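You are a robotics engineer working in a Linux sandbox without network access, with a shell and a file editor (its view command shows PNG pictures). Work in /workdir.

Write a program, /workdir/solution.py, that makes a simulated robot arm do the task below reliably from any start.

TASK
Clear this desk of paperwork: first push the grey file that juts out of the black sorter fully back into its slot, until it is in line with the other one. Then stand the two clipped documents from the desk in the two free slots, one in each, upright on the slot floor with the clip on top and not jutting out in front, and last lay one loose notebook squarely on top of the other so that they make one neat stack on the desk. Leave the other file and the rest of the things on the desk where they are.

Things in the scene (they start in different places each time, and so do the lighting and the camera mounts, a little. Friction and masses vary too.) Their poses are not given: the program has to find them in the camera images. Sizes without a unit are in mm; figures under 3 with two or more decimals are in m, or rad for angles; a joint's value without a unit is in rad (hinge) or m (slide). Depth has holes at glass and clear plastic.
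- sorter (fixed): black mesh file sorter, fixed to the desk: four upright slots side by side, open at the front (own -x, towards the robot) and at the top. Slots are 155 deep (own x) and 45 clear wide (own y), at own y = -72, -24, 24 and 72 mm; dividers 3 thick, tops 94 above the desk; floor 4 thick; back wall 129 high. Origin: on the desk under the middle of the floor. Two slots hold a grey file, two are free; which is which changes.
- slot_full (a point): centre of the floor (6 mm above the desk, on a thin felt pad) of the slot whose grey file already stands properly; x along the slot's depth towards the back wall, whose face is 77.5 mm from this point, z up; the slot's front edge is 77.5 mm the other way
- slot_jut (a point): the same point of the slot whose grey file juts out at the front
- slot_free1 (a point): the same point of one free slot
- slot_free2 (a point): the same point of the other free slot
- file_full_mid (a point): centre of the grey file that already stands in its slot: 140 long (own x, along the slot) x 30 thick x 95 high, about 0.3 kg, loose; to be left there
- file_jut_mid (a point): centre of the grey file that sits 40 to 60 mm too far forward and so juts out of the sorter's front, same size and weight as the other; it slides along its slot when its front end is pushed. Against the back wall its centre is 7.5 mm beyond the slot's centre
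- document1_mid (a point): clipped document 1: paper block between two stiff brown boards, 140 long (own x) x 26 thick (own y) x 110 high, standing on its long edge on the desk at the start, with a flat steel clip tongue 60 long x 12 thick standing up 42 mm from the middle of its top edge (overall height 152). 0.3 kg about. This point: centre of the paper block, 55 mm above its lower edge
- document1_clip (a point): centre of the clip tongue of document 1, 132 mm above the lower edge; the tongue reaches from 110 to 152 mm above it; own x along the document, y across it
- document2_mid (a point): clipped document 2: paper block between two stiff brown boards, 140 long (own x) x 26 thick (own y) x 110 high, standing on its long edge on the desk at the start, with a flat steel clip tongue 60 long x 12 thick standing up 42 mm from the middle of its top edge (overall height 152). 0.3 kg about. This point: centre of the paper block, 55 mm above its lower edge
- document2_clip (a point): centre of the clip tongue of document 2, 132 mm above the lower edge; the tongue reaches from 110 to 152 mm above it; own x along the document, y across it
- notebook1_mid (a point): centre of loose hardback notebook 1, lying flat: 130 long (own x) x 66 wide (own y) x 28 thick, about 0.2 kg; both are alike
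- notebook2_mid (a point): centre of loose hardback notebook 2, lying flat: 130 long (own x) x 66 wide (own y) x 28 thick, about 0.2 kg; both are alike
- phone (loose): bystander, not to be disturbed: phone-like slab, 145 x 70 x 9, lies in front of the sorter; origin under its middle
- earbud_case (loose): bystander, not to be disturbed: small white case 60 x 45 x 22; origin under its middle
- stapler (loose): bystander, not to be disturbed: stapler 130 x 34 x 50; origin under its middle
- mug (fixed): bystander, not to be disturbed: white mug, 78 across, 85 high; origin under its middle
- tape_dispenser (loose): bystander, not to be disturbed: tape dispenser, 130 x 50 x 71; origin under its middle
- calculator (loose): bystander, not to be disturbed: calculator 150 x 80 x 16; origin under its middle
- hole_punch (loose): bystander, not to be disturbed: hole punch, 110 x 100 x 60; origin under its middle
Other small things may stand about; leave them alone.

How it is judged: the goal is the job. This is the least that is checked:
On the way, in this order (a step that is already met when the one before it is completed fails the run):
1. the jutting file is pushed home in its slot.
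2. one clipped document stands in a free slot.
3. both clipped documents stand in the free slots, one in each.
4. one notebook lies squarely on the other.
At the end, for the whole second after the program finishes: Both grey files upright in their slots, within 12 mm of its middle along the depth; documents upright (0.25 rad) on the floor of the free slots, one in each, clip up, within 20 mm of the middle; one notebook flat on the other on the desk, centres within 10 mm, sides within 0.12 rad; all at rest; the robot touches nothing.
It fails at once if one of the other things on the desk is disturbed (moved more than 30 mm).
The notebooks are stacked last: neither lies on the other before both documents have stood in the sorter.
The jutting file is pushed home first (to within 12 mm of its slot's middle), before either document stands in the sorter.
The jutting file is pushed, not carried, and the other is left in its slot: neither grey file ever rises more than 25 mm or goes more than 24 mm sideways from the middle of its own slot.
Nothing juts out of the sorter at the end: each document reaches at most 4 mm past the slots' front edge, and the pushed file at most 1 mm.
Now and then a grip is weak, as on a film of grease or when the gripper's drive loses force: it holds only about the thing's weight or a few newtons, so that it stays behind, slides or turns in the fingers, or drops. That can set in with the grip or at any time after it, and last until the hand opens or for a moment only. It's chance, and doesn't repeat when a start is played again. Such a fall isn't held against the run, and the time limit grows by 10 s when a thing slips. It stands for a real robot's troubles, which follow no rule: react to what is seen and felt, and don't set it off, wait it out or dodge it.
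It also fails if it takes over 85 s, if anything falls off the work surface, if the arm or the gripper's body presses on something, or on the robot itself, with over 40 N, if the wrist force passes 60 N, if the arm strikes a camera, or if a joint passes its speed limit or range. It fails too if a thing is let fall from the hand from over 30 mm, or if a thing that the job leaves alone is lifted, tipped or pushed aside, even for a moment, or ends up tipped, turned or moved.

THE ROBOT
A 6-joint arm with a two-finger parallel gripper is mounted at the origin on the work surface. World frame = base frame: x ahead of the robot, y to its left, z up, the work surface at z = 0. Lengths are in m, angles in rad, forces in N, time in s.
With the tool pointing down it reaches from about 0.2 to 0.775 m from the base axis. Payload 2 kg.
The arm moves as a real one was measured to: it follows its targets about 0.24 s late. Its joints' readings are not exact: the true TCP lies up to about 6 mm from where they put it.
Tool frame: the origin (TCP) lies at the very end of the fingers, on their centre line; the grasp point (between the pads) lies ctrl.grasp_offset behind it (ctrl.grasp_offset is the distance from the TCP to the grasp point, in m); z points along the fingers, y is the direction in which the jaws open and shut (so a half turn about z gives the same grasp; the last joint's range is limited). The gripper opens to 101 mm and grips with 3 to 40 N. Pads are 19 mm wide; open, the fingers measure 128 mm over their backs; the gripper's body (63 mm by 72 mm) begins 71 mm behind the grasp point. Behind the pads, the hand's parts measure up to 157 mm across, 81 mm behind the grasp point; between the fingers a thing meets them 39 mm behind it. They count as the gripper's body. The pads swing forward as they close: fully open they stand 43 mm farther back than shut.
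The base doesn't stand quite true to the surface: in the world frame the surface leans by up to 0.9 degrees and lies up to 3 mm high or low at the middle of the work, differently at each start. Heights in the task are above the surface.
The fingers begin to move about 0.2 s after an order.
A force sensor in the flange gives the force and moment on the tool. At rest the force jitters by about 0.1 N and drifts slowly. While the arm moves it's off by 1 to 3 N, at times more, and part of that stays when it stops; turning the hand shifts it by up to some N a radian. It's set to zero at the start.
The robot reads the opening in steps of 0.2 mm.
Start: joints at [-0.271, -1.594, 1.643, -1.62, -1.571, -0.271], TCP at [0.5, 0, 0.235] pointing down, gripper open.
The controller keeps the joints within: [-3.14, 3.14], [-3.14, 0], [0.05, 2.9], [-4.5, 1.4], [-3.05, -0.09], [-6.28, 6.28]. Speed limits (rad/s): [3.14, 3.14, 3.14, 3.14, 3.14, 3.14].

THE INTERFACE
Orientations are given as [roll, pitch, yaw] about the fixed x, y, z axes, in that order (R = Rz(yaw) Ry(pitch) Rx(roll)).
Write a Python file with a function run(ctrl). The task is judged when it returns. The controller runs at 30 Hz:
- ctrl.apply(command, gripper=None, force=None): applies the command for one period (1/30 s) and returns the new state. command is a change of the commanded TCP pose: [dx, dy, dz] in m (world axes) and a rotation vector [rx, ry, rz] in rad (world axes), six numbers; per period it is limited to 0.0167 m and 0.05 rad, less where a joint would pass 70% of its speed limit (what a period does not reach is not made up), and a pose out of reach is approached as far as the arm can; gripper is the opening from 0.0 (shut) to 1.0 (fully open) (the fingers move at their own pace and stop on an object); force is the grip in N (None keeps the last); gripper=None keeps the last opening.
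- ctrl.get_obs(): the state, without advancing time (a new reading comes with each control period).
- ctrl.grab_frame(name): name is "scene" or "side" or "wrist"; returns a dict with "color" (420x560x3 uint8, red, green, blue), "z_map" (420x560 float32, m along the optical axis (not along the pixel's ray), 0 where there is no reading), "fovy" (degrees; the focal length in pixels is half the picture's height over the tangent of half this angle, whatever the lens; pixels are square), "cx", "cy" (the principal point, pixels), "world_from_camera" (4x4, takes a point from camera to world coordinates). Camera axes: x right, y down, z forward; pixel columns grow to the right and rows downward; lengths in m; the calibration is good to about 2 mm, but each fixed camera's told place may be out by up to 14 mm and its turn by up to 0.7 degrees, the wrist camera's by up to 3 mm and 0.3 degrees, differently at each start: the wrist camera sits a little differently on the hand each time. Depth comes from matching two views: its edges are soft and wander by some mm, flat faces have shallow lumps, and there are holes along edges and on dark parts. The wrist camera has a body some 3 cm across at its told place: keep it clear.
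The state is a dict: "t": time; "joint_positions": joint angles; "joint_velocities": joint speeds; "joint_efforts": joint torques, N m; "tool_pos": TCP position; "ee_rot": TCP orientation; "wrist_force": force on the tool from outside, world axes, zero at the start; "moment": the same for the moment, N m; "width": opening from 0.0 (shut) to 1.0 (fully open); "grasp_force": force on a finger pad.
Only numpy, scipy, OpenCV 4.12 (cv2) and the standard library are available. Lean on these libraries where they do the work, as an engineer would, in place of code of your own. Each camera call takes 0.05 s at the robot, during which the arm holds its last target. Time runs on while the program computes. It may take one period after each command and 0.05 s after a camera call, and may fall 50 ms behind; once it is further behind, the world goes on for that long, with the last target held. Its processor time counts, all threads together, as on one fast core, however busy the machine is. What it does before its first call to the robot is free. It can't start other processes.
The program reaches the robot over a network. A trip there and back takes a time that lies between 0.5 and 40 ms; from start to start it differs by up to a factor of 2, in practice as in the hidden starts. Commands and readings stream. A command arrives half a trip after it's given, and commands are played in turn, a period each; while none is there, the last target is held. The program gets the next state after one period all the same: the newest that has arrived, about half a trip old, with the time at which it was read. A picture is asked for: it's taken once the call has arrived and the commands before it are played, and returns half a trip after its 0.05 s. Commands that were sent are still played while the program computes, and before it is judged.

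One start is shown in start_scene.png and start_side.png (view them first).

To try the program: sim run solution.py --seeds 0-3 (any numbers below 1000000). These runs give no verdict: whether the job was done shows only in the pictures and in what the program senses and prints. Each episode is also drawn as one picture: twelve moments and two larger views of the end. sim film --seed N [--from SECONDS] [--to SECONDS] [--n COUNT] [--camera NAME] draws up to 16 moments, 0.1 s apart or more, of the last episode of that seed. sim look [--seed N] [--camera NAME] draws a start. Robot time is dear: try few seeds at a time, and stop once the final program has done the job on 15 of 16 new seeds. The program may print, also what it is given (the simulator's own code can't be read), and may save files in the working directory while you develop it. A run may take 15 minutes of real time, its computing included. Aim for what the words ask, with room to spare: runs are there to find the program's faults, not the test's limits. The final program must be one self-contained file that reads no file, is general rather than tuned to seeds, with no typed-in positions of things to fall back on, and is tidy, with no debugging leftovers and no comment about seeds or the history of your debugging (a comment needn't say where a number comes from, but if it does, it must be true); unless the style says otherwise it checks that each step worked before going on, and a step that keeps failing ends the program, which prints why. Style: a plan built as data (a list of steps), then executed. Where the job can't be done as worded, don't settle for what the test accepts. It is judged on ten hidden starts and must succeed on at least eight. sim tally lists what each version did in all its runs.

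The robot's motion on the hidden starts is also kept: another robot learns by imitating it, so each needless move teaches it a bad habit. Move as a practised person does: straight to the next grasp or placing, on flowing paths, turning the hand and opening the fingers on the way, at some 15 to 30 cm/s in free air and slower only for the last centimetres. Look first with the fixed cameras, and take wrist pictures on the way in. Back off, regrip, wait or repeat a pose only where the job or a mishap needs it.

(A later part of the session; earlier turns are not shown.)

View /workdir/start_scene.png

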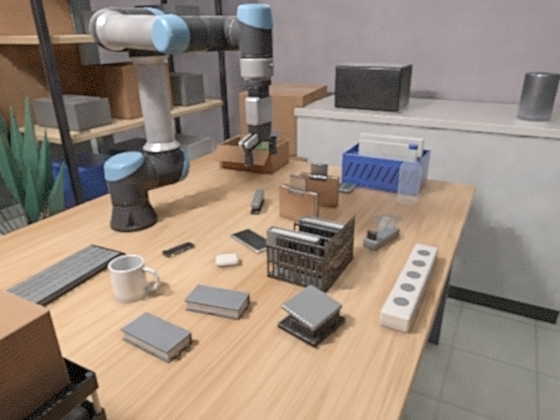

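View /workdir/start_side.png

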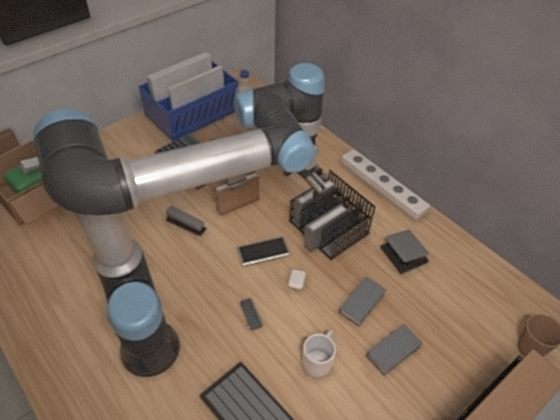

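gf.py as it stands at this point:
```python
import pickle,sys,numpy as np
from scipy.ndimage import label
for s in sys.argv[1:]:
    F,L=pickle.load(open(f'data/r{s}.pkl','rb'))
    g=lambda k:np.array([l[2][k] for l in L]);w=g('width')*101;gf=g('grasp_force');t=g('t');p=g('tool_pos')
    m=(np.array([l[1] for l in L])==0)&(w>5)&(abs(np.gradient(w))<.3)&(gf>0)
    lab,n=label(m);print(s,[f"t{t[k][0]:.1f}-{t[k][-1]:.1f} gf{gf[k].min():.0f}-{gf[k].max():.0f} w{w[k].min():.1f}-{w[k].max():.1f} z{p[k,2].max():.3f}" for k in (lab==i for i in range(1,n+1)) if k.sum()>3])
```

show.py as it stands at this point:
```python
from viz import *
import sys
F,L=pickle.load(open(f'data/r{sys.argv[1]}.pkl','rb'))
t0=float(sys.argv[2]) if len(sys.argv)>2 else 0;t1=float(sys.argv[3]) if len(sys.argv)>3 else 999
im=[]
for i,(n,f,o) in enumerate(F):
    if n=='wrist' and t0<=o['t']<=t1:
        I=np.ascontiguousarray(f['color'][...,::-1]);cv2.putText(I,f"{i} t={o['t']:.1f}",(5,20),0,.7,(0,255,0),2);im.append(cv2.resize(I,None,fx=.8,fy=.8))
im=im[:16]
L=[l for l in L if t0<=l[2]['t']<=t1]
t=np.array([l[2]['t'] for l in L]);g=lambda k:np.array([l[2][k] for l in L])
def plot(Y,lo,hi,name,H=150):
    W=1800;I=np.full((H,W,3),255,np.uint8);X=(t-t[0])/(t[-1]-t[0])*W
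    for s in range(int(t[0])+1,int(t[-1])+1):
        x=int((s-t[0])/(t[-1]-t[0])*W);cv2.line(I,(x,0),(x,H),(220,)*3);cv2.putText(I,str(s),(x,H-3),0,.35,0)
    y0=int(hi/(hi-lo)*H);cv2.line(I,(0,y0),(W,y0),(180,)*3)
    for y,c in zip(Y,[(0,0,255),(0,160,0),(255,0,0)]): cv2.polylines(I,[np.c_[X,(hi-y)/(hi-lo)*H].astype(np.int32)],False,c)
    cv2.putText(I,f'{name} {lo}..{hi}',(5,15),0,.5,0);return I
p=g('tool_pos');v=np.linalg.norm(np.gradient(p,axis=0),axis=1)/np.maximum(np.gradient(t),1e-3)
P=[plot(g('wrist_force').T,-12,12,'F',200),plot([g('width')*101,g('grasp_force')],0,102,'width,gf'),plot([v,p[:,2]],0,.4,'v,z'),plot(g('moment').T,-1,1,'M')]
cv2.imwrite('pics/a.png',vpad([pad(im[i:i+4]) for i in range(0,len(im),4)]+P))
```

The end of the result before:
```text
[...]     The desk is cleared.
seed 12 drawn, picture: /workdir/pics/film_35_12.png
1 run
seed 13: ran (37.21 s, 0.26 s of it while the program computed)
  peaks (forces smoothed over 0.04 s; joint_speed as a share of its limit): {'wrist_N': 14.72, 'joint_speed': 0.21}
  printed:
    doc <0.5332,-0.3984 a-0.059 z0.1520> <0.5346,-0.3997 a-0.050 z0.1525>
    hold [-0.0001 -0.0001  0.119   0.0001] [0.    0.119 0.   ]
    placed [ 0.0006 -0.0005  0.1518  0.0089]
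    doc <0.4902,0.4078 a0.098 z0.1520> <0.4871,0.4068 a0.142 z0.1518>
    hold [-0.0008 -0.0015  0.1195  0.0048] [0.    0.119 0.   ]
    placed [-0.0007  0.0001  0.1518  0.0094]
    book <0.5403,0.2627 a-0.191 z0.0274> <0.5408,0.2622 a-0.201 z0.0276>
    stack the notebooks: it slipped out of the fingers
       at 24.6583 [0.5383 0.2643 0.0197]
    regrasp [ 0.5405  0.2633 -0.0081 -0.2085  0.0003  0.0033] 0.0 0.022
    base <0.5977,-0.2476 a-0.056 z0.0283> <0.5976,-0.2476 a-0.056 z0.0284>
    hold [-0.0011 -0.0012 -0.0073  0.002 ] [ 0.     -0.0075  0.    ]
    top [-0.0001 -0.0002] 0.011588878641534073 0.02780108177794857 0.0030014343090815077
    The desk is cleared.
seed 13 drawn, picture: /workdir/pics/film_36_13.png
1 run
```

```bash
cd /workdir; python3 gf.py 12 13; python3 show.py 13 22; sim film --seed 12 --from 17 --to 29 --n 16 --camera side
```

View /workdir/pics/a.png

```text
12 ['t6.9-11.1 gf27-29 w11.3-11.3 z0.169', 't14.6-15.5 gf28-29 w11.1-11.1 z0.168', 't21.6-27.8 gf42-44 w59.1-59.3 z0.253', 't31.9-36.1 gf28-29 w11.3-11.3 z0.170', 't40.2-45.8 gf31-35 w64.8-65.0 z0.056']
13 ['t7.1-11.8 gf27-29 w11.3-11.3 z0.167', 't15.8-20.5 gf28-29 w11.3-11.3 z0.169', 't24.1-24.2 gf30-31 w65.0-65.2 z-0.007', 't24.3-24.6 gf7-9 w65.6-65.8 z0.006', 't29.6-34.6 gf31-35 w65.0-65.2 z0.054']
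picture: /workdir/pics/part_0_12.png
```

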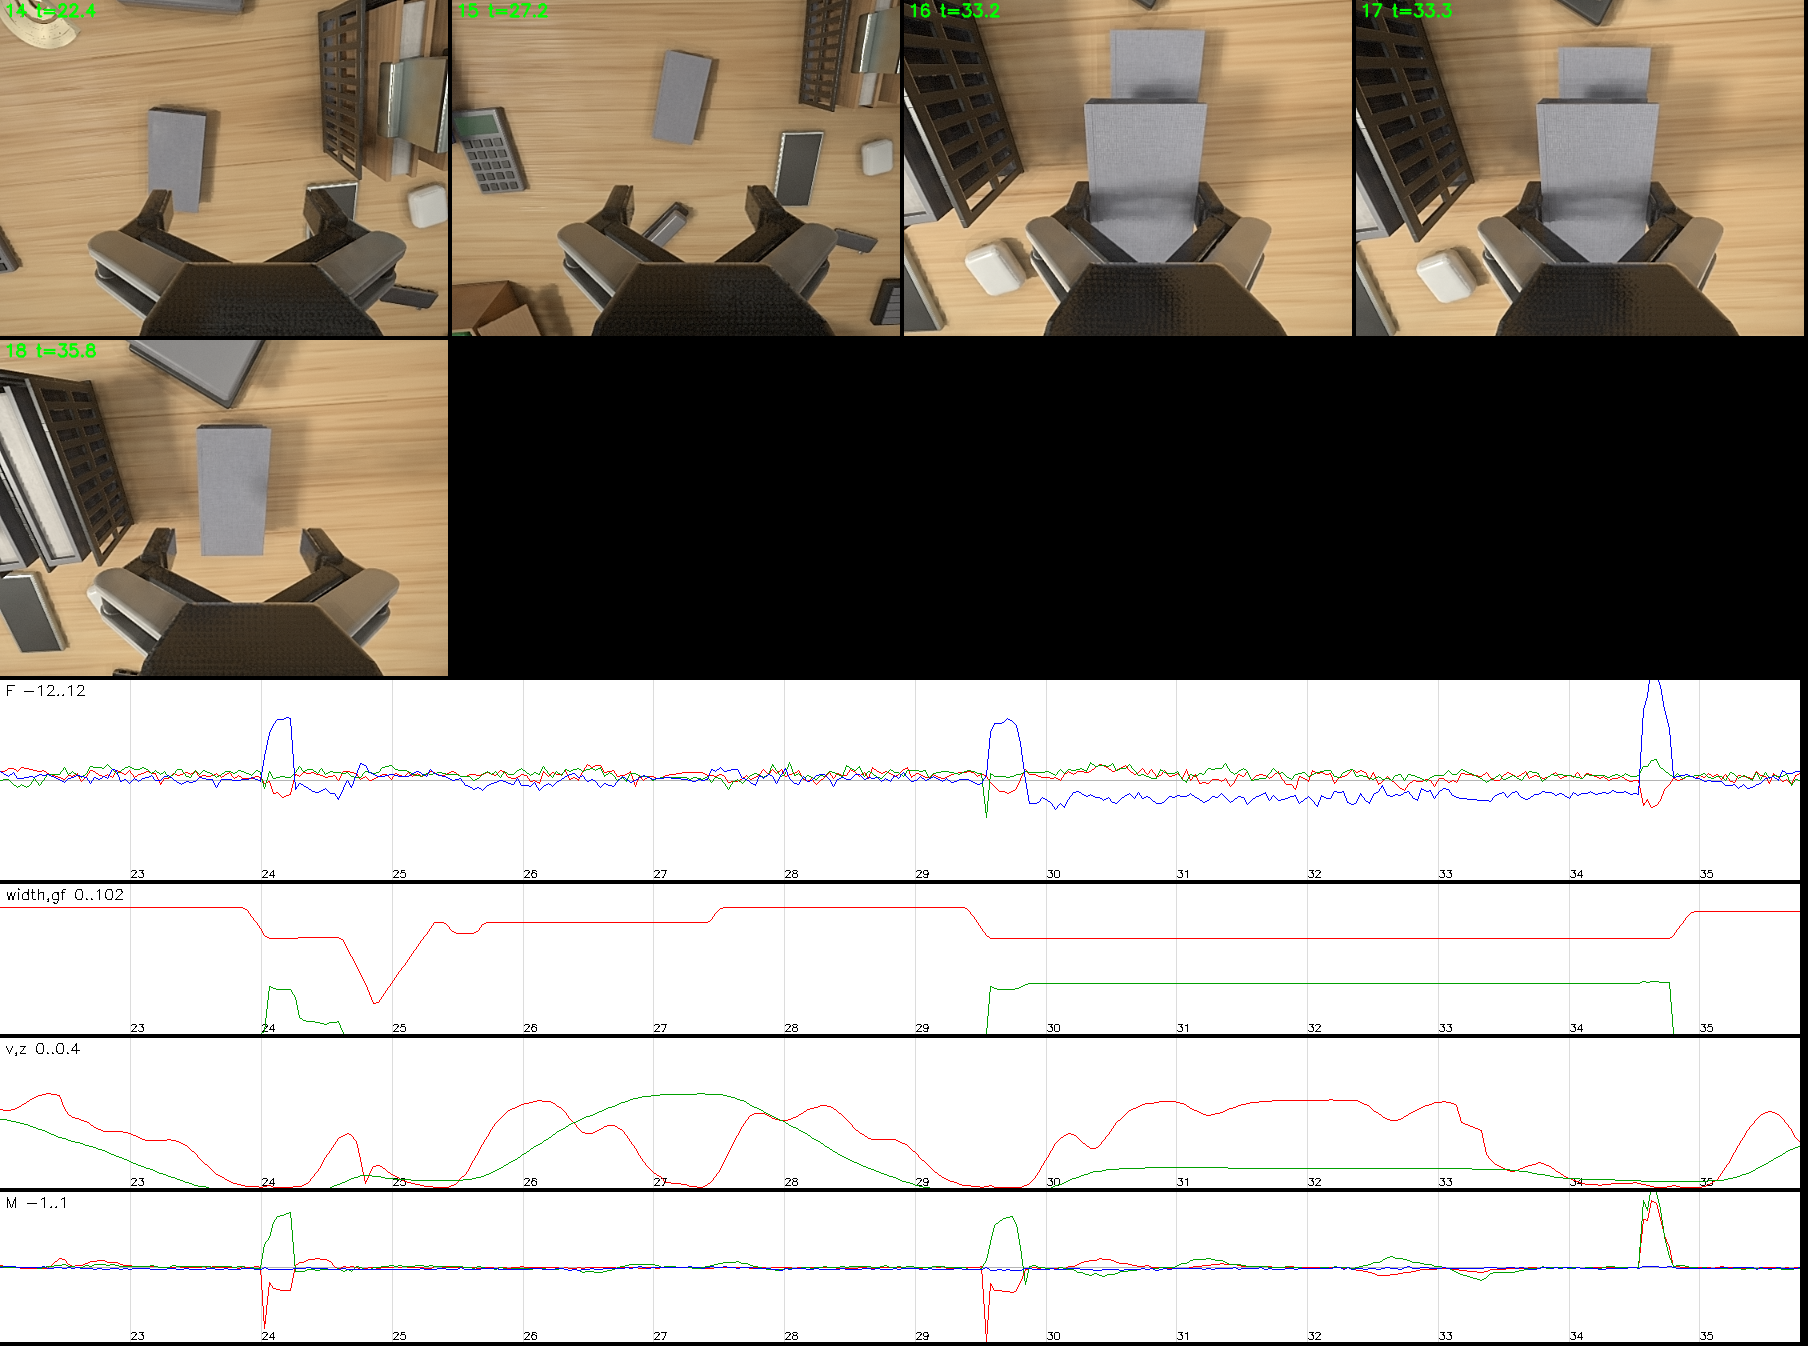

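View /workdir/pics/part_0_12.png

```bash
cd /workdir; cat p2.py
```

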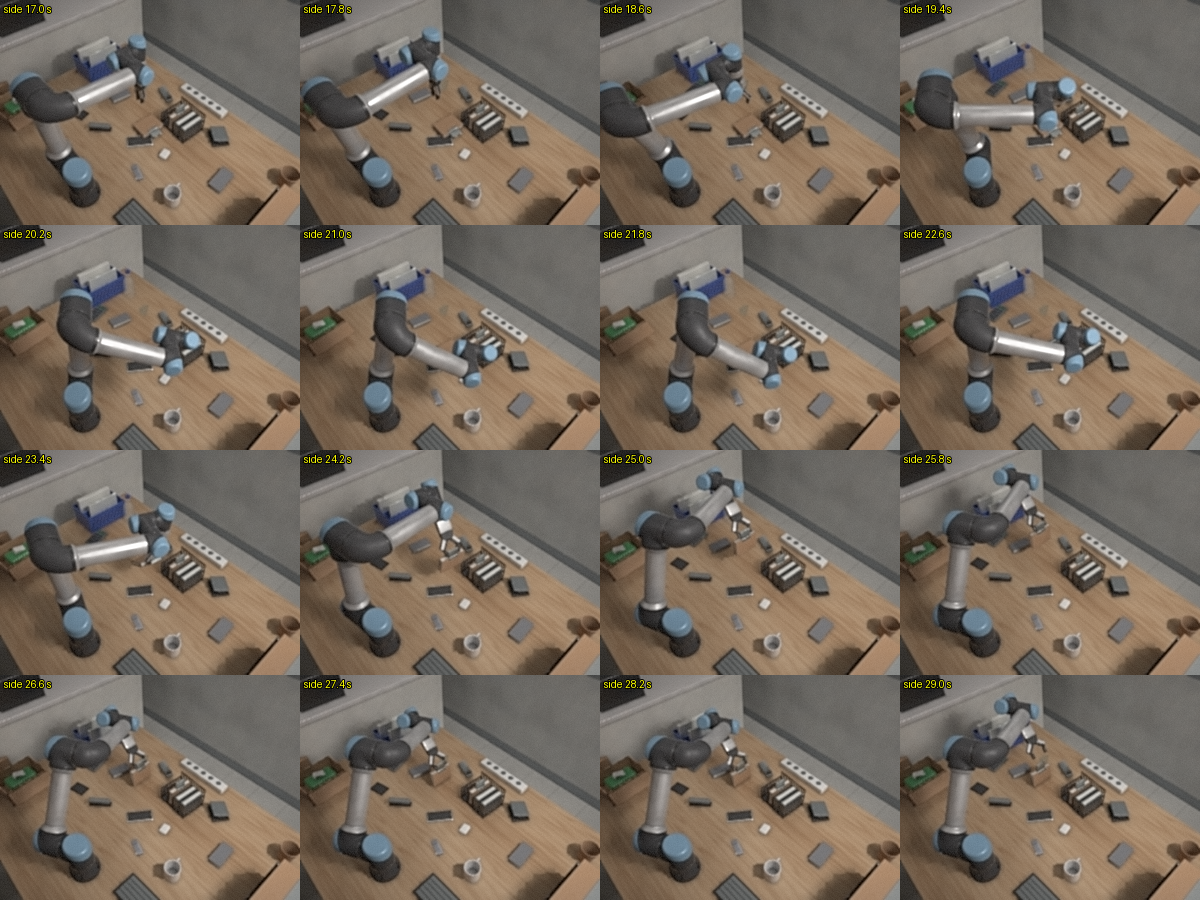

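```text


# ---------------------------------------------------------------- motion

def stroke_fractions(seconds):
    """Share of a stroke for each period: a steady run of this length with smooth ramps."""
    run = max(seconds, np.sqrt(seconds * RAMP_TIME))
    ramp = np.hanning(int(min(run, RAMP_TIME) * RATE * 1.3) + 3)[1:-1]
    speed = np.convolve(np.ones(int(run * RATE) + 1), ramp)
    return speed / speed.sum()


class Arm:
    """Moves the hand in straight strokes; strokes that overlap in time round their corner."""

    def __init__(self, ctrl, desk_from_world):
        self.ctrl = ctrl
        self.desk_from_world = desk_from_world
        self.tilt = Rotation.from_matrix(desk_from_world[:3, :3])
        self.obs = ctrl.get_obs()
        self.forces = deque([self.obs["wrist_force"]], maxlen=8)
        self.target, self.goal = self.pose, self.pose
        self.sent = self.target[:3].copy(), hand_rotation(self.target)
        self.strokes = []
        self.jaws, self.grip_force = MAX_OPENING, GRIP_FORCE
        self.held_width = None
        self.trail = []

    @property
    def pose(self):
        position = self.tilt.apply(self.obs["tool_pos"]) + self.desk_from_world[:3, 3]
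        return hand_pose(position, (self.tilt * Rotation.from_euler("xyz", self.obs["ee_rot"])).as_matrix())

    @property
    def opening(self):
        return self.obs["width"] * MAX_OPENING

    def force(self, periods=1):
        return np.mean(list(self.forces)[-periods:], axis=0)

    def tick(self):
        for stroke in self.strokes:
            self.target = self.target + stroke.popleft()
        self.strokes = [stroke for stroke in self.strokes if stroke]
        position, rotation = self.sent
        shift = self.target[:3] - position
        turn = (hand_rotation(self.target) * rotation.inv()).as_rotvec()
        shift /= max(1, np.linalg.norm(shift) / 0.015)
        turn /= max(1, np.linalg.norm(turn) / 0.045)
        self.sent = position + shift, Rotation.from_rotvec(turn) * rotation
        command = self.tilt.apply([shift, turn], inverse=True).ravel()
        self.obs = self.ctrl.apply(command.tolist(), gripper=self.jaws / MAX_OPENING, force=self.grip_force)
        self.forces.append(self.obs["wrist_force"])

    def halt(self):
        """Stay where the hand is now; the targets had run ahead of it."""
        here = self.pose
        here[3] += 2 * np.pi * np.round((self.target[3] - here[3]) / (2 * np.pi))
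        self.target, self.goal, self.strokes = here, here.copy(), []

    def advance(self, periods, until=None):
        """Play some periods, minding bumps and the grip; True if `until` stopped the hand."""
        limit = max(BUMP_FORCE, np.linalg.norm(self.force()) + 10)
        for _ in range(periods):
            self.tick()
            if until and until():
                self.halt()
                return True
            if self.held_width and self.opening < self.held_width - 0.006:
                self.halt()
                self.held_width = None
                raise Mishap("it slipped out of the fingers")
            if np.linalg.norm(self.force()) > limit:
                self.halt()
                raise Mishap("the hand bumped into something")
        return False

    def move(self, pose, speed, blend=0.0, until=None):
        """Head for a pose; returns when `blend` metres are left, so that the next stroke flows on."""
        change = pose - self.goal
        length = np.linalg.norm(change[:3])
        fractions = stroke_fractions(max(length / speed, np.linalg.norm(change[3:]) / TURN_SPEED))
        self.strokes.append(deque(np.outer(fractions, change)))
        self.trail.append(self.goal)
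        self.goal = np.array(pose)
        return self.finish(blend, until)

    def finish(self, blend=0.0, until=None):
        """Play the strokes until at most `blend` metres of them are left."""
        steps = np.zeros((max(map(len, self.strokes), default=0), 6))
        for stroke in self.strokes:
            steps[:len(stroke)] += stroke
        left = np.cumsum(np.linalg.norm(steps[::-1] * [1, 1, 1, 0.1, 0.1, 0.1], axis=1))
        return self.advance(int(np.sum(left >= blend)), until)

    def rise(self, height, blend=0.0):
        if height > self.goal[2]:
            self.move(np.r_[self.goal[:2], height, self.goal[3:]], CARRY, blend)

    def settle(self, tolerance=0.001, until=None):
        """Let the lagging arm catch up with its targets."""
        if self.finish(until=until):
            return True
        for _ in range(RATE // 2):
            if np.linalg.norm(self.pose[:3] - self.goal[:3]) < tolerance:
                break
            if self.advance(1, until):
                return True
        return False

    def grip(self, width, force=GRIP_FORCE):
        """Close on a thing of this width."""
        self.jaws, self.grip_force = 0.0, force
        recent = deque([np.inf], maxlen=3)
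        for period in range(2 * RATE):
            self.tick()
            recent.append(self.opening)
            if np.ptp(recent) < 0.0005 and (self.opening < width + 0.005 or period > RATE // 2):
                break
        if abs(self.opening - width) > 0.005:
            raise Mishap(f"the fingers closed to {self.opening * 1000:.0f} mm, not {width * 1000:.0f}")
        self.held_width, self.trail = width, []

    def release(self):
        self.held_width = None
        self.jaws = min(self.opening + RELEASE_GAP, MAX_OPENING)
        for _ in range(RATE):
            self.tick()
            if self.opening > self.jaws - RELEASE_GAP / 2:
                break

    def set_down(self, pose, margin=0.004):
        """Lower the held thing to where it should rest, creep until it is borne, and let go."""
        free = self.force(8)[2]
        above, below = pose + [0, 0, margin, 0, 0, 0], pose - [0, 0, 0.010, 0, 0, 0]
        if not self.move(above, APPROACH, until=lambda: self.force()[2] > free + 2 * TOUCH_FORCE):
            free = self.force(8)[2]
            if not self.move(below, CREEP, until=lambda: self.force()[2] > free + TOUCH_FORCE):
                self.settle()
        print('down',self.goal[2]-pose[2])#DBG
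        self.release()

    def empty_hand(self):
        """After a mishap: take anything still held back the way it came, and free the fingers."""
        if self.held_width:
            start, *way = self.trail
            for pose in reversed(way):
                self.move(pose, APPROACH, blend=0.01)
            self.set_down(start, margin=0.03)
        elif self.jaws == 0 and self.opening > 0.004:
            self.release()


# ---------------------------------------------------------------- the job

def doubt_of(view, spot, misfit):
    """A sighting is trusted less the more its size is off and the farther away the camera is."""
    return misfit + 0.02 * distance(view.eye, spot.xy)


class Sightings:
    """The best view so far of each thing of one kind."""

    def __init__(self):
        self.entries = []

    def best(self, count):
        return [spot for spot, _ in sorted(self.entries, key=lambda entry: entry[1])[:count]]

    def add(self, spot, doubt):
        if all(doubt <= old_doubt for old, old_doubt in self.entries if distance(old.xy, spot.xy) < 0.06):
            self.forget(spot)
            self.entries.append((spot, doubt))

    def forget(self, spot):
        self.entries = [entry for entry in self.entries if distance(entry[0].xy, spot.xy) >= 0.06]


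class Job:
    """What is known of the desk, and the actions that the plan is made of."""

    def __init__(self, ctrl):
        self.ctrl = ctrl
        self.arm = self.sorter = self.files = self.free_slots = self.clutter = None
        self.desk_from_told = self.tool_from_camera = self.mount_fix = None
        self.documents, self.notebooks = Sightings(), Sightings()
        self.vacated = []       # where documents stood on the desk
        self.hold = None        # how the step's thing was gripped; None until the hand has been at it
        self.lost_at = None     # where the hand last parted with it by mishap
        self.slot_index = None  # where the document in hand is going
        self.base = None        # the notebook that stays

    # Looking

    def survey(self):
        """Align the cameras; find the sorter, its files, the loose things and the clutter."""
        frames = {name: self.ctrl.grab_frame(name) for name in ("scene", "side", "wrist")}
        obs = self.ctrl.get_obs()
        tool = np.eye(4)
        tool[:3, :3], tool[:3, 3] = Rotation.from_euler("xyz", obs["ee_rot"]).as_matrix(), obs["tool_pos"]
        mount = np.linalg.inv(tool) @ frames["wrist"]["world_from_camera"]
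        self.tool_from_camera = mount.copy()
        self.tool_from_camera[:3, 3] += wrist_camera_shift(frames["wrist"], mount)
        self.mount_fix = np.linalg.inv(mount) @ self.tool_from_camera
        self.desk_from_told = {name: levelling(frame) for name, frame in frames.items()}
        self.arm = Arm(self.ctrl, self.desk_from_told["wrist"])

        wrist = self.view("wrist", frames["wrist"])
        for name in ("scene", "side"):
            self.desk_from_told[name][:2, 3] += registration(self.view(name, frames[name]), wrist)
        fixed = [self.view(name, frames[name]) for name in ("scene", "side")]
        self.sorter = measure_sorter(wrist, spot_sorter(fixed))
        self.files = measure_files(wrist, self.sorter)
        if len(self.files) != 2:
            raise Mishap(f"{len(self.files)} files are seen in the sorter, not 2")
        self.free_slots = [slot for slot in range(len(SLOT_Y)) if slot not in self.files]
        for view in (*fixed, wrist):
            self.note(view)
        tall = (view.points(0.036, 0.17) for view in (*fixed, wrist))
        clutter = np.vstack([group for points in tall for group in clusters(points[within_reach(points)], 0.006, 20)])
        self.clutter = clutter[~self.in_sorter(clutter, 0.075, 0.03)][::2]

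    def view(self, camera, frame=None):
        frame = frame or self.ctrl.grab_frame(camera)
        pose = self.desk_from_told[camera] @ frame["world_from_camera"]
        if camera == "wrist":
            return View(frame, pose @ self.mount_fix, self.tool_from_camera, self.arm.opening)
        return View(frame, pose)

    def note(self, view):
        for sightings, detect in ((self.documents, standing_documents), (self.notebooks, flat_notebooks)):
            for spot, misfit in detect(view):
                if not self.in_sorter(spot.xy):
                    sightings.add(spot, doubt_of(view, spot, misfit))
        return view

    def look(self, camera="wrist"):
        return self.note(self.view(camera))

    def find(self, sightings, count, what):
        """Make sure that enough things of a kind are known, searching the desk if need be."""
        arm = self.arm
        if len(sightings.entries) < count:
            self.look("scene")
            self.look("side")
        for bearing in sorted((-0.65, 0.65), key=lambda bearing: -bearing * arm.goal[1]):
            if len(sightings.entries) < count:
                arm.rise(CLEAR_HEIGHT, blend=0.03)
                arm.move(Spot(np.zeros(2), bearing).pose(np.mean(REACH) + 0.05, z=SEARCH_HEIGHT), TRAVEL)
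                for camera in ("wrist", "scene", "side"):
                    self.look(camera)
        if len(sightings.entries) < count:
            raise Mishap(f"a {what} is not found")

    def look_around(self):
        """Wrist views of the desk below the hand, where a thing was lost, from one place after another."""
        arm = self.arm
        arm.empty_hand()
        here = self.lost_at = self.lost_at or Spot(arm.goal[:2], 0.0)
        arm.rise(CLEAR_HEIGHT, blend=0.02)
        for offset in (-0.035, -0.15, 0.07):
            arm.move(here.pose(offset, z=SEARCH_HEIGHT), TRAVEL)
            arm.settle(0.003)
            yield self.view("wrist"), here.xy

    def in_sight(self, points):
        """Whether the fingers leave the wrist camera a clear line to all these points."""
        pose, eye = self.arm.pose, self.tool_from_camera[:3, 3]
        rays = hand_rotation(pose).apply(points - pose[:3], inverse=True) - eye
        across, down, depth = (rays @ self.tool_from_camera[:3, :3]).T
        framed = np.all((np.abs(across) < 0.7 * depth) & (np.abs(down + 0.12 * depth) < 0.46 * depth))
        lines = eye + np.linspace(0, 1, 40)[:, None, None] * rays
        return framed and not on_fingers(lines, self.arm.opening, margin=0.005).any()

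    def advance_until_in_sight(self, spot, ends, half_width):
        """Keep moving until the corners of a thing's given ends are in the wrist camera's sight."""
        corners = np.array([spot.pose(x, y)[:3] for x in ends for y in (-half_width, half_width)])
        while self.arm.strokes and not self.in_sight(corners):
            self.arm.advance(1)

    def slot(self, index):
        return Spot(self.sorter.at(SLOT_DEPTH / 2, SLOT_Y[index]), self.sorter.yaw, self.sorter.z + SLOT_FLOOR)

    def in_sorter(self, points, end_margin=0.0, side_margin=0.0):
        middle = Spot(self.sorter.at(SLOT_DEPTH / 2), self.sorter.yaw)
        return middle.covers(points, SLOT_DEPTH + 2 * end_margin, SORTER_WIDTH + 2 * side_margin)

    def forget(self, spot):
        """Strike out a thing that leaves its place."""
        self.documents.forget(spot)
        self.notebooks.forget(spot)
        self.clutter = self.clutter[~spot.covers(self.clutter, DOC_LENGTH + 0.04, 0.09)]

    # Carrying

    def route(self, start, end, width):
        """Waypoints along the desk that keep a carried thing clear of the sorter's front corners."""
        flank = (SORTER_WIDTH + width) / 2 + 0.030
        path = [self.sorter.local(start), self.sorter.local(end)]
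        if abs(path[0][1]) < flank and path[0][0] > LANE + 0.015:
            path.insert(1, np.array([LANE, path[0][1]]))
        for y in sorted((-flank, flank), key=lambda y: abs(y - path[0][1])):
            (x0, y0), (x1, y1) = path[-2:]
            if (y0 - y) * (y1 - y) < 0 and x0 + (x1 - x0) * (y - y0) / (y1 - y0) > LANE + 0.002:
                path.insert(-1, np.array([LANE, y]))
        return [self.sorter.at(*point) for point in path]

    def carry(self, end, width, gap, blend):
        """Lift the held thing a gap off the desk, more over clutter, and take it above a spot."""
        arm = self.arm
        path = self.route(arm.goal[:2], end.xy, width)
        for a, b in zip(path, path[1:]):
            for xy in np.linspace(a, b, int(distance(a, b) / 0.025) + 2):
                below = self.clutter[Spot(xy, end.yaw).covers(self.clutter, DOC_LENGTH + 0.024, width + 0.03), 2]
                if len(below) > 5:
                    gap = max(gap, below.max() + 0.025)
        height = self.hold.hang + gap
        arm.rise(max(height, arm.goal[2] + 0.03), blend=0.025)
        for xy in path[1:]:
            arm.move(Spot(xy, end.yaw).pose(z=height), CARRY, blend if xy is path[-1] else 0.045)

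    # The jutting file

    def push_file(self):
        """Push with the shut fingertips until its front end is level with the other file's."""
        arm, sorter = self.arm, self.sorter
        jutting, other = sorted(self.files, key=self.files.get)
        y, height = SLOT_Y[jutting], DIVIDER_TOP - 0.028
        start = self.files[jutting] - PAD_WIDTH / 2 - 0.018
        home = np.clip(self.files[other], 0.006, 0.011) - PAD_WIDTH / 2
        arm.jaws = 0.0
        arm.move(sorter.pose(start - 0.006, y, FILE_TOP + 0.015), 0.18, blend=0.04)
        arm.move(sorter.pose(start, y, height), APPROACH, blend=0.012)
        arm.move(sorter.pose(home, y, height), PUSH)
        arm.settle()
        arm.move(sorter.pose(home - 0.015, y, height + 0.01), APPROACH, blend=0.012)
        arm.rise(CLEAR_HEIGHT, blend=0.04)

    def check_file(self):
        view = self.look()
        self.sorter = measure_sorter(view, self.sorter.at(SLOT_DEPTH / 2))
        files = measure_files(view, self.sorter)
        jutting, other = sorted(self.files, key=self.files.get)
        print('sorter',self.sorter,self.files,files)#DBG
        if jutting not in files:
            raise Mishap("the pushed file is not seen")
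        self.files = {slot: files.get(slot, front) for slot, front in self.files.items()}
        if self.files[jutting] < np.clip(self.files[other] - 0.004, 0.003, 0.007):
            raise Mishap("the file is not yet in line with the other")

    # The documents

    def pick_document(self):
        """Go for the document nearest the sorter, so that it is not in the other's way."""
        self.find(self.documents, 1, "document")
        guess = min(self.documents.best(len(self.free_slots)), key=lambda spot: abs(self.sorter.local(spot.xy)[1]))
        self.approach_document(guess)

    def approach_document(self, guess):
        """Measure a document on the way in, and grip it."""
        arm = self.arm
        arm.jaws = CLIP_OPENING
        arm.move(guess.pose(-0.02, z=0.05), TRAVEL, blend=0.07)
        self.advance_until_in_sight(guess, [-CLIP_LENGTH / 2, CLIP_LENGTH / 2], CLIP_THICK / 2)
        document = measure_document(self.look(), guess.xy)
        if document is None:
            print('second look')#DBG
            arm.settle(0.005)
            document = measure_document(self.look(), guess.xy)
        print('doc',guess,document)#DBG
        if document is None:
            self.documents.forget(guess)
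            raise Mishap("the document is not where it was seen")
        self.vacated.append(Spot(document.xy, document.yaw, document.z - CLIP_TOP))
        self.grip_clip(document)

    def grip_clip(self, document):
        arm = self.arm
        self.hold, self.lost_at = Hold(0.0, CLIP_TOP - CLIP_GRIP, 0.0), None
        arm.jaws = CLIP_OPENING - (0.01 if self.in_sorter(document.xy) else 0)
        arm.move(document.pose(z=0.018), APPROACH, blend=0.02)
        arm.move(document.pose(z=-CLIP_GRIP), APPROACH)
        arm.jaws = 0.0
        for camera in ("scene", "side"):  # while the fingers close: the arm now hides other things than before
            arm.tick()
            self.look(camera)
        self.forget(document)
        arm.grip(CLIP_THICK)

    def slot_document(self):
        """Slide the held document into the nearest free slot from the front, and set it down."""
        arm = self.arm
        self.slot_index = min(self.free_slots, key=lambda index: abs(self.slot(index).local(arm.goal)[1]))
        slot = self.slot(self.slot_index)
        if abs(slot.local(arm.goal)[1]) < 0.015 and self.in_sorter(arm.goal, DOC_LENGTH / 2):
            arm.rise(slot.z + self.hold.hang + 0.022)
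        else:
            self.carry(Spot(slot.at(LANE - SLOT_DEPTH / 2), slot.yaw), DOC_THICK, CARRY_GAP, blend=0.03)
        self.hold = measure_hold(self.view("wrist"), self.hold, CLIP_LENGTH, 0.003, CLIP_TOP)
        arm.move(placing_pose(slot, self.hold, gap=0.016), APPROACH, blend=0.015)
        arm.set_down(placing_pose(slot, self.hold))
        arm.rise(CLEAR_HEIGHT, blend=0.025)

    def accept_document(self, document):
        """Book a document as filed if it stands properly in a free slot."""
        for index in self.free_slots:
            slot = self.slot(index)
            x, y = slot.local(document.xy)
            if abs(y)<.03: print('placed',np.array([x,y,document.z-slot.z,document.yaw-slot.yaw]))#DBG
            if -0.007 < x < 0.012 and abs(y) < 0.015 and abs(document.z - slot.z - CLIP_TOP) < 0.005:
                self.free_slots.remove(index)
                self.hold = None
                return True
        return False

    def check_document(self):
        document = measure_document(self.look(), self.slot(self.slot_index).xy, radius=0.03)
        if not (document and self.accept_document(document)):
            raise Mishap("the document does not stand properly in its slot")

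    def retrieve_document(self):
        """After a mishap: get the document back in hand, however it came to rest."""
        if self.hold is None:
            self.arm.rise(CLEAR_HEIGHT, blend=0.02)
            return self.pick_document()
        for view, place in self.look_around():
            for index in set(range(len(SLOT_Y))) - set(self.free_slots):
                view.valid &= ~(self.slot(index).covers(view.grid, SLOT_DEPTH, 0.036) & (view.height > 0.135))
            document = measure_document(view, place, radius=0.13)
            fallen = fallen_document(view, place)
            if fallen:
                return self.approach_document(self.stand_up(view, *fallen))
            if document:
                return DONE if self.accept_document(document) else self.grip_clip(document)
        raise Mishap("the lost document is not found")

    def stand_up(self, view, clip, axes):
        """Take a toppled document by the ends of its clip and stand it where one stood before."""
        arm = self.arm
        points = np.vstack([view.points(0.005, 0.17)[::3], self.clutter])
        own = np.abs((points - clip) @ axes + [0, 0, CLIP_MIDDLE - DOC_HEIGHT / 2])
        body = np.all(own < np.array([DOC_LENGTH, DOC_THICK, DOC_HEIGHT]) / 2 + 0.008, axis=1)
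        points = points[~body & (np.linalg.norm(points - clip, axis=1) > 0.04)]
        grasp, stand, spot = plan_standing_up(clip, axes, self.vacated, points)
        grasp[2] += view.desk_z(clip)
        print('standup',clip,axes[:,2],grasp,stand)#DBG

        arm.jaws, self.lost_at = CLIP_END_OPENING, None
        arm.move(np.r_[grasp[:2], CLEAR_HEIGHT, grasp[3:]], TRAVEL, blend=0.03)
        arm.move(grasp + [0, 0, 0.04, 0, 0, 0], CARRY, blend=0.03)
        arm.move(grasp, PUSH)
        arm.settle(0.003)
        arm.grip(CLIP_LENGTH, FIRM_GRIP_FORCE)
        way = np.linspace(grasp[:2], stand[:2], 12)
        passed = points[distance(points[:, None], way).min(1) < 0.09, 2]
        height = CLIP_MIDDLE + max(CARRY_GAP, passed.max(initial=0) + 0.025)
        arm.rise(height - 0.09, blend=0.03)
        arm.move(np.r_[grasp[:2], height, grasp[3], stand[4:]], CARRY, blend=0.02)
        arm.move(np.r_[stand[:2], height, stand[3:]], CARRY, blend=0.01)
        self.view('wrist')#DBG
        arm.set_down(stand, margin=0.008)
        arm.rise(CLEAR_HEIGHT + 0.02, blend=0.02)
        return Spot(spot.xy, spot.yaw, spot.z + CLIP_TOP)

    # The notebooks

    def pick_notebook(self):
        """Go for the nearer notebook, staying high until the hand is past the sorter."""
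        arm = self.arm
        self.find(self.notebooks, 2, "notebook")
        guess = min(self.notebooks.best(2), key=lambda spot: distance(spot.xy, arm.goal))
        arm.jaws = BOOK_OPENING
        hover = guess.pose(z=0.07)
        way = np.linspace(arm.goal, hover, 40)
        for pose in way[self.in_sorter(way, 0.07, 0.07)][-1:]:
            arm.move(np.r_[pose[:2], CLEAR_HEIGHT - 0.02, pose[3:]], TRAVEL, blend=0.05)
        arm.move(hover, TRAVEL, blend=0.04)
        book = measure_notebook(self.look(), guess)
        if book is None:
            print('second look book')#DBG
            arm.settle(0.005)
            book = measure_notebook(self.look(), guess)
        print('book',guess,book)#DBG
        if book is None:
            self.notebooks.forget(guess)
            raise Mishap("the notebook is not where it was seen")
        self.forget(book)
        self.base = self.notebooks.best(1)[0]
        reach = BOOK_GRIP + pad_setback(BOOK_WIDTH)
        self.grip_notebook(book.pose(z=-reach), Hold(0.0, BOOK_THICK - reach, 0.0))

    def grip_notebook(self, grasp, hold):
        arm = self.arm
        self.hold, self.lost_at = hold, None
        arm.move(backed_off(grasp, 0.055), CARRY, blend=0.03)
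        arm.move(grasp, APPROACH)
        arm.settle(0.006)
        arm.grip(BOOK_WIDTH)

    def stack_notebook(self):
        """Lay the held notebook on the other, which is measured on the way in."""
        arm = self.arm
        self.carry(self.base, BOOK_WIDTH, BOOK_THICK + 0.032, blend=0.08)
        self.advance_until_in_sight(self.base, [BOOK_LENGTH / 2], BOOK_WIDTH / 2)
        base = measure_notebook(self.view("wrist"), self.base)
        if base is None:
            print('second look base')#DBG
            aside = min((Spot(self.base.at(-0.02, y), self.base.yaw) for y in (-0.1, 0.1)),
                        key=lambda spot: (self.in_sorter(spot.xy, -LANE, 0.09), distance(spot.xy, self.sorter.xy)))
            self.carry(aside, BOOK_WIDTH, BOOK_THICK + 0.06, blend=0.0)
            base = measure_notebook(self.view("wrist"), self.base)
        print('base',self.base,base)#DBG
        if base is None:
            raise Mishap("the lower notebook is not where it was seen")
        self.base = base
        arm.move(placing_pose(base, self.hold, gap=0.028), CARRY, blend=0.02)
        self.hold = measure_hold(self.view("wrist"), self.hold, BOOK_LENGTH, 0.010, BOOK_THICK)
        arm.set_down(placing_pose(base, self.hold))
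        arm.rise(0.13)

    def accept_stack(self, view):
        for top, misfit in flat_notebooks(view, 2 * BOOK_THICK):
            print('top',self.base.local(top.xy),top.yaw-self.base.yaw,top.z-self.base.z,misfit)#DBG
            if misfit < 0.008 and distance(top.xy, self.base.xy) < 0.006 and abs(half_turn(top.yaw - self.base.yaw)) < 0.07:
                return True
        return False

    def check_stack(self):
        if not self.accept_stack(self.view("wrist")):
            raise Mishap("the notebooks do not make a neat stack")

    def retrieve_notebook(self):
        """After a mishap: get the upper notebook back in hand, even if it lies askew on something."""
        arm = self.arm
        if self.hold is None:
            arm.rise(CLEAR_HEIGHT, blend=0.02)
            return self.pick_notebook()
        for view, place in self.look_around():
            if self.accept_stack(view):
                return DONE
            covers = [(centre, axes) for centre, axes in faces(view, place, (BOOK_LENGTH, BOOK_WIDTH), brown=False)
                      if axes[2, 2] > 0.7
                      and centre[2] > BOOK_THICK + (0.005 if distance(centre, self.base.xy) < 0.04 else -0.004)]
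            if covers:
                break
        else:
            raise Mishap("the lost notebook is not found lying on its cover")
        centre, axes = min(covers, key=lambda cover: distance(cover[0], place))
        points = view.points(0.004, 0.17)[::2]
        for ahead, bite in product((0.0, 0.015, -0.015, 0.03, -0.03), (BOOK_GRIP, 0.015)):
            reach = bite + pad_setback(BOOK_WIDTH)
            grasp = hand_pose(centre - axes @ [ahead, 0, reach], axes * [1, -1, -1])
            if not hand_hits(points, grasp, BOOK_WIDTH, BOOK_WIDTH + 0.01, BOOK_OPENING):
                grasp[2] += view.desk_z(centre)
                print('regrasp',grasp,ahead,bite)#DBG
                arm.jaws = BOOK_OPENING
                arm.move(np.r_[backed_off(grasp, 0.055)[:2], CLEAR_HEIGHT - 0.03, grasp[3:]], TRAVEL, blend=0.04)
                return self.grip_notebook(grasp, Hold(ahead, BOOK_THICK - reach, 0.0))
        raise Mishap("the fingers have no room beside the notebook")


# ---------------------------------------------------------------- the plan

# A step runs its actions in turn; after a mishap `retry` takes the place of the first of them.
# An action that finds the step's work already done returns DONE.
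Step = namedtuple("Step", "name actions retry")
DONE = "done"

PLAN = [
    Step("survey the desk", [Job.survey], Job.survey),
    Step("push the jutting file home", [Job.push_file, Job.check_file], Job.push_file),
    Step("file the first document", [Job.pick_document, Job.slot_document, Job.check_document], Job.retrieve_document),
    Step("file the second document", [Job.pick_document, Job.slot_document, Job.check_document], Job.retrieve_document),
    Step("stack the notebooks", [Job.pick_notebook, Job.stack_notebook, Job.check_stack], Job.retrieve_notebook),
]


def execute(job, step):
    """Carry out one step, trying again after a mishap; False if it keeps failing."""
    actions = step.actions
    for _ in range(ATTEMPTS):
        try:
            for action in actions:
                if action(job) == DONE:
                    break
            return True
        except Mishap as mishap:
            print(f"{step.name}: {mishap}")
            print('   at',job.ctrl.get_obs()['t'],job.ctrl.get_obs()['tool_pos'])#DBG
            actions = [step.retry, *step.actions[1:]]
    return False


def run(ctrl):
    job = Job(ctrl)
    for step in PLAN:
        if not execute(job, step):
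            print(f"Stopped: could not {step.name} in {ATTEMPTS} attempts.")
            return
    print("The desk is cleared.")
```

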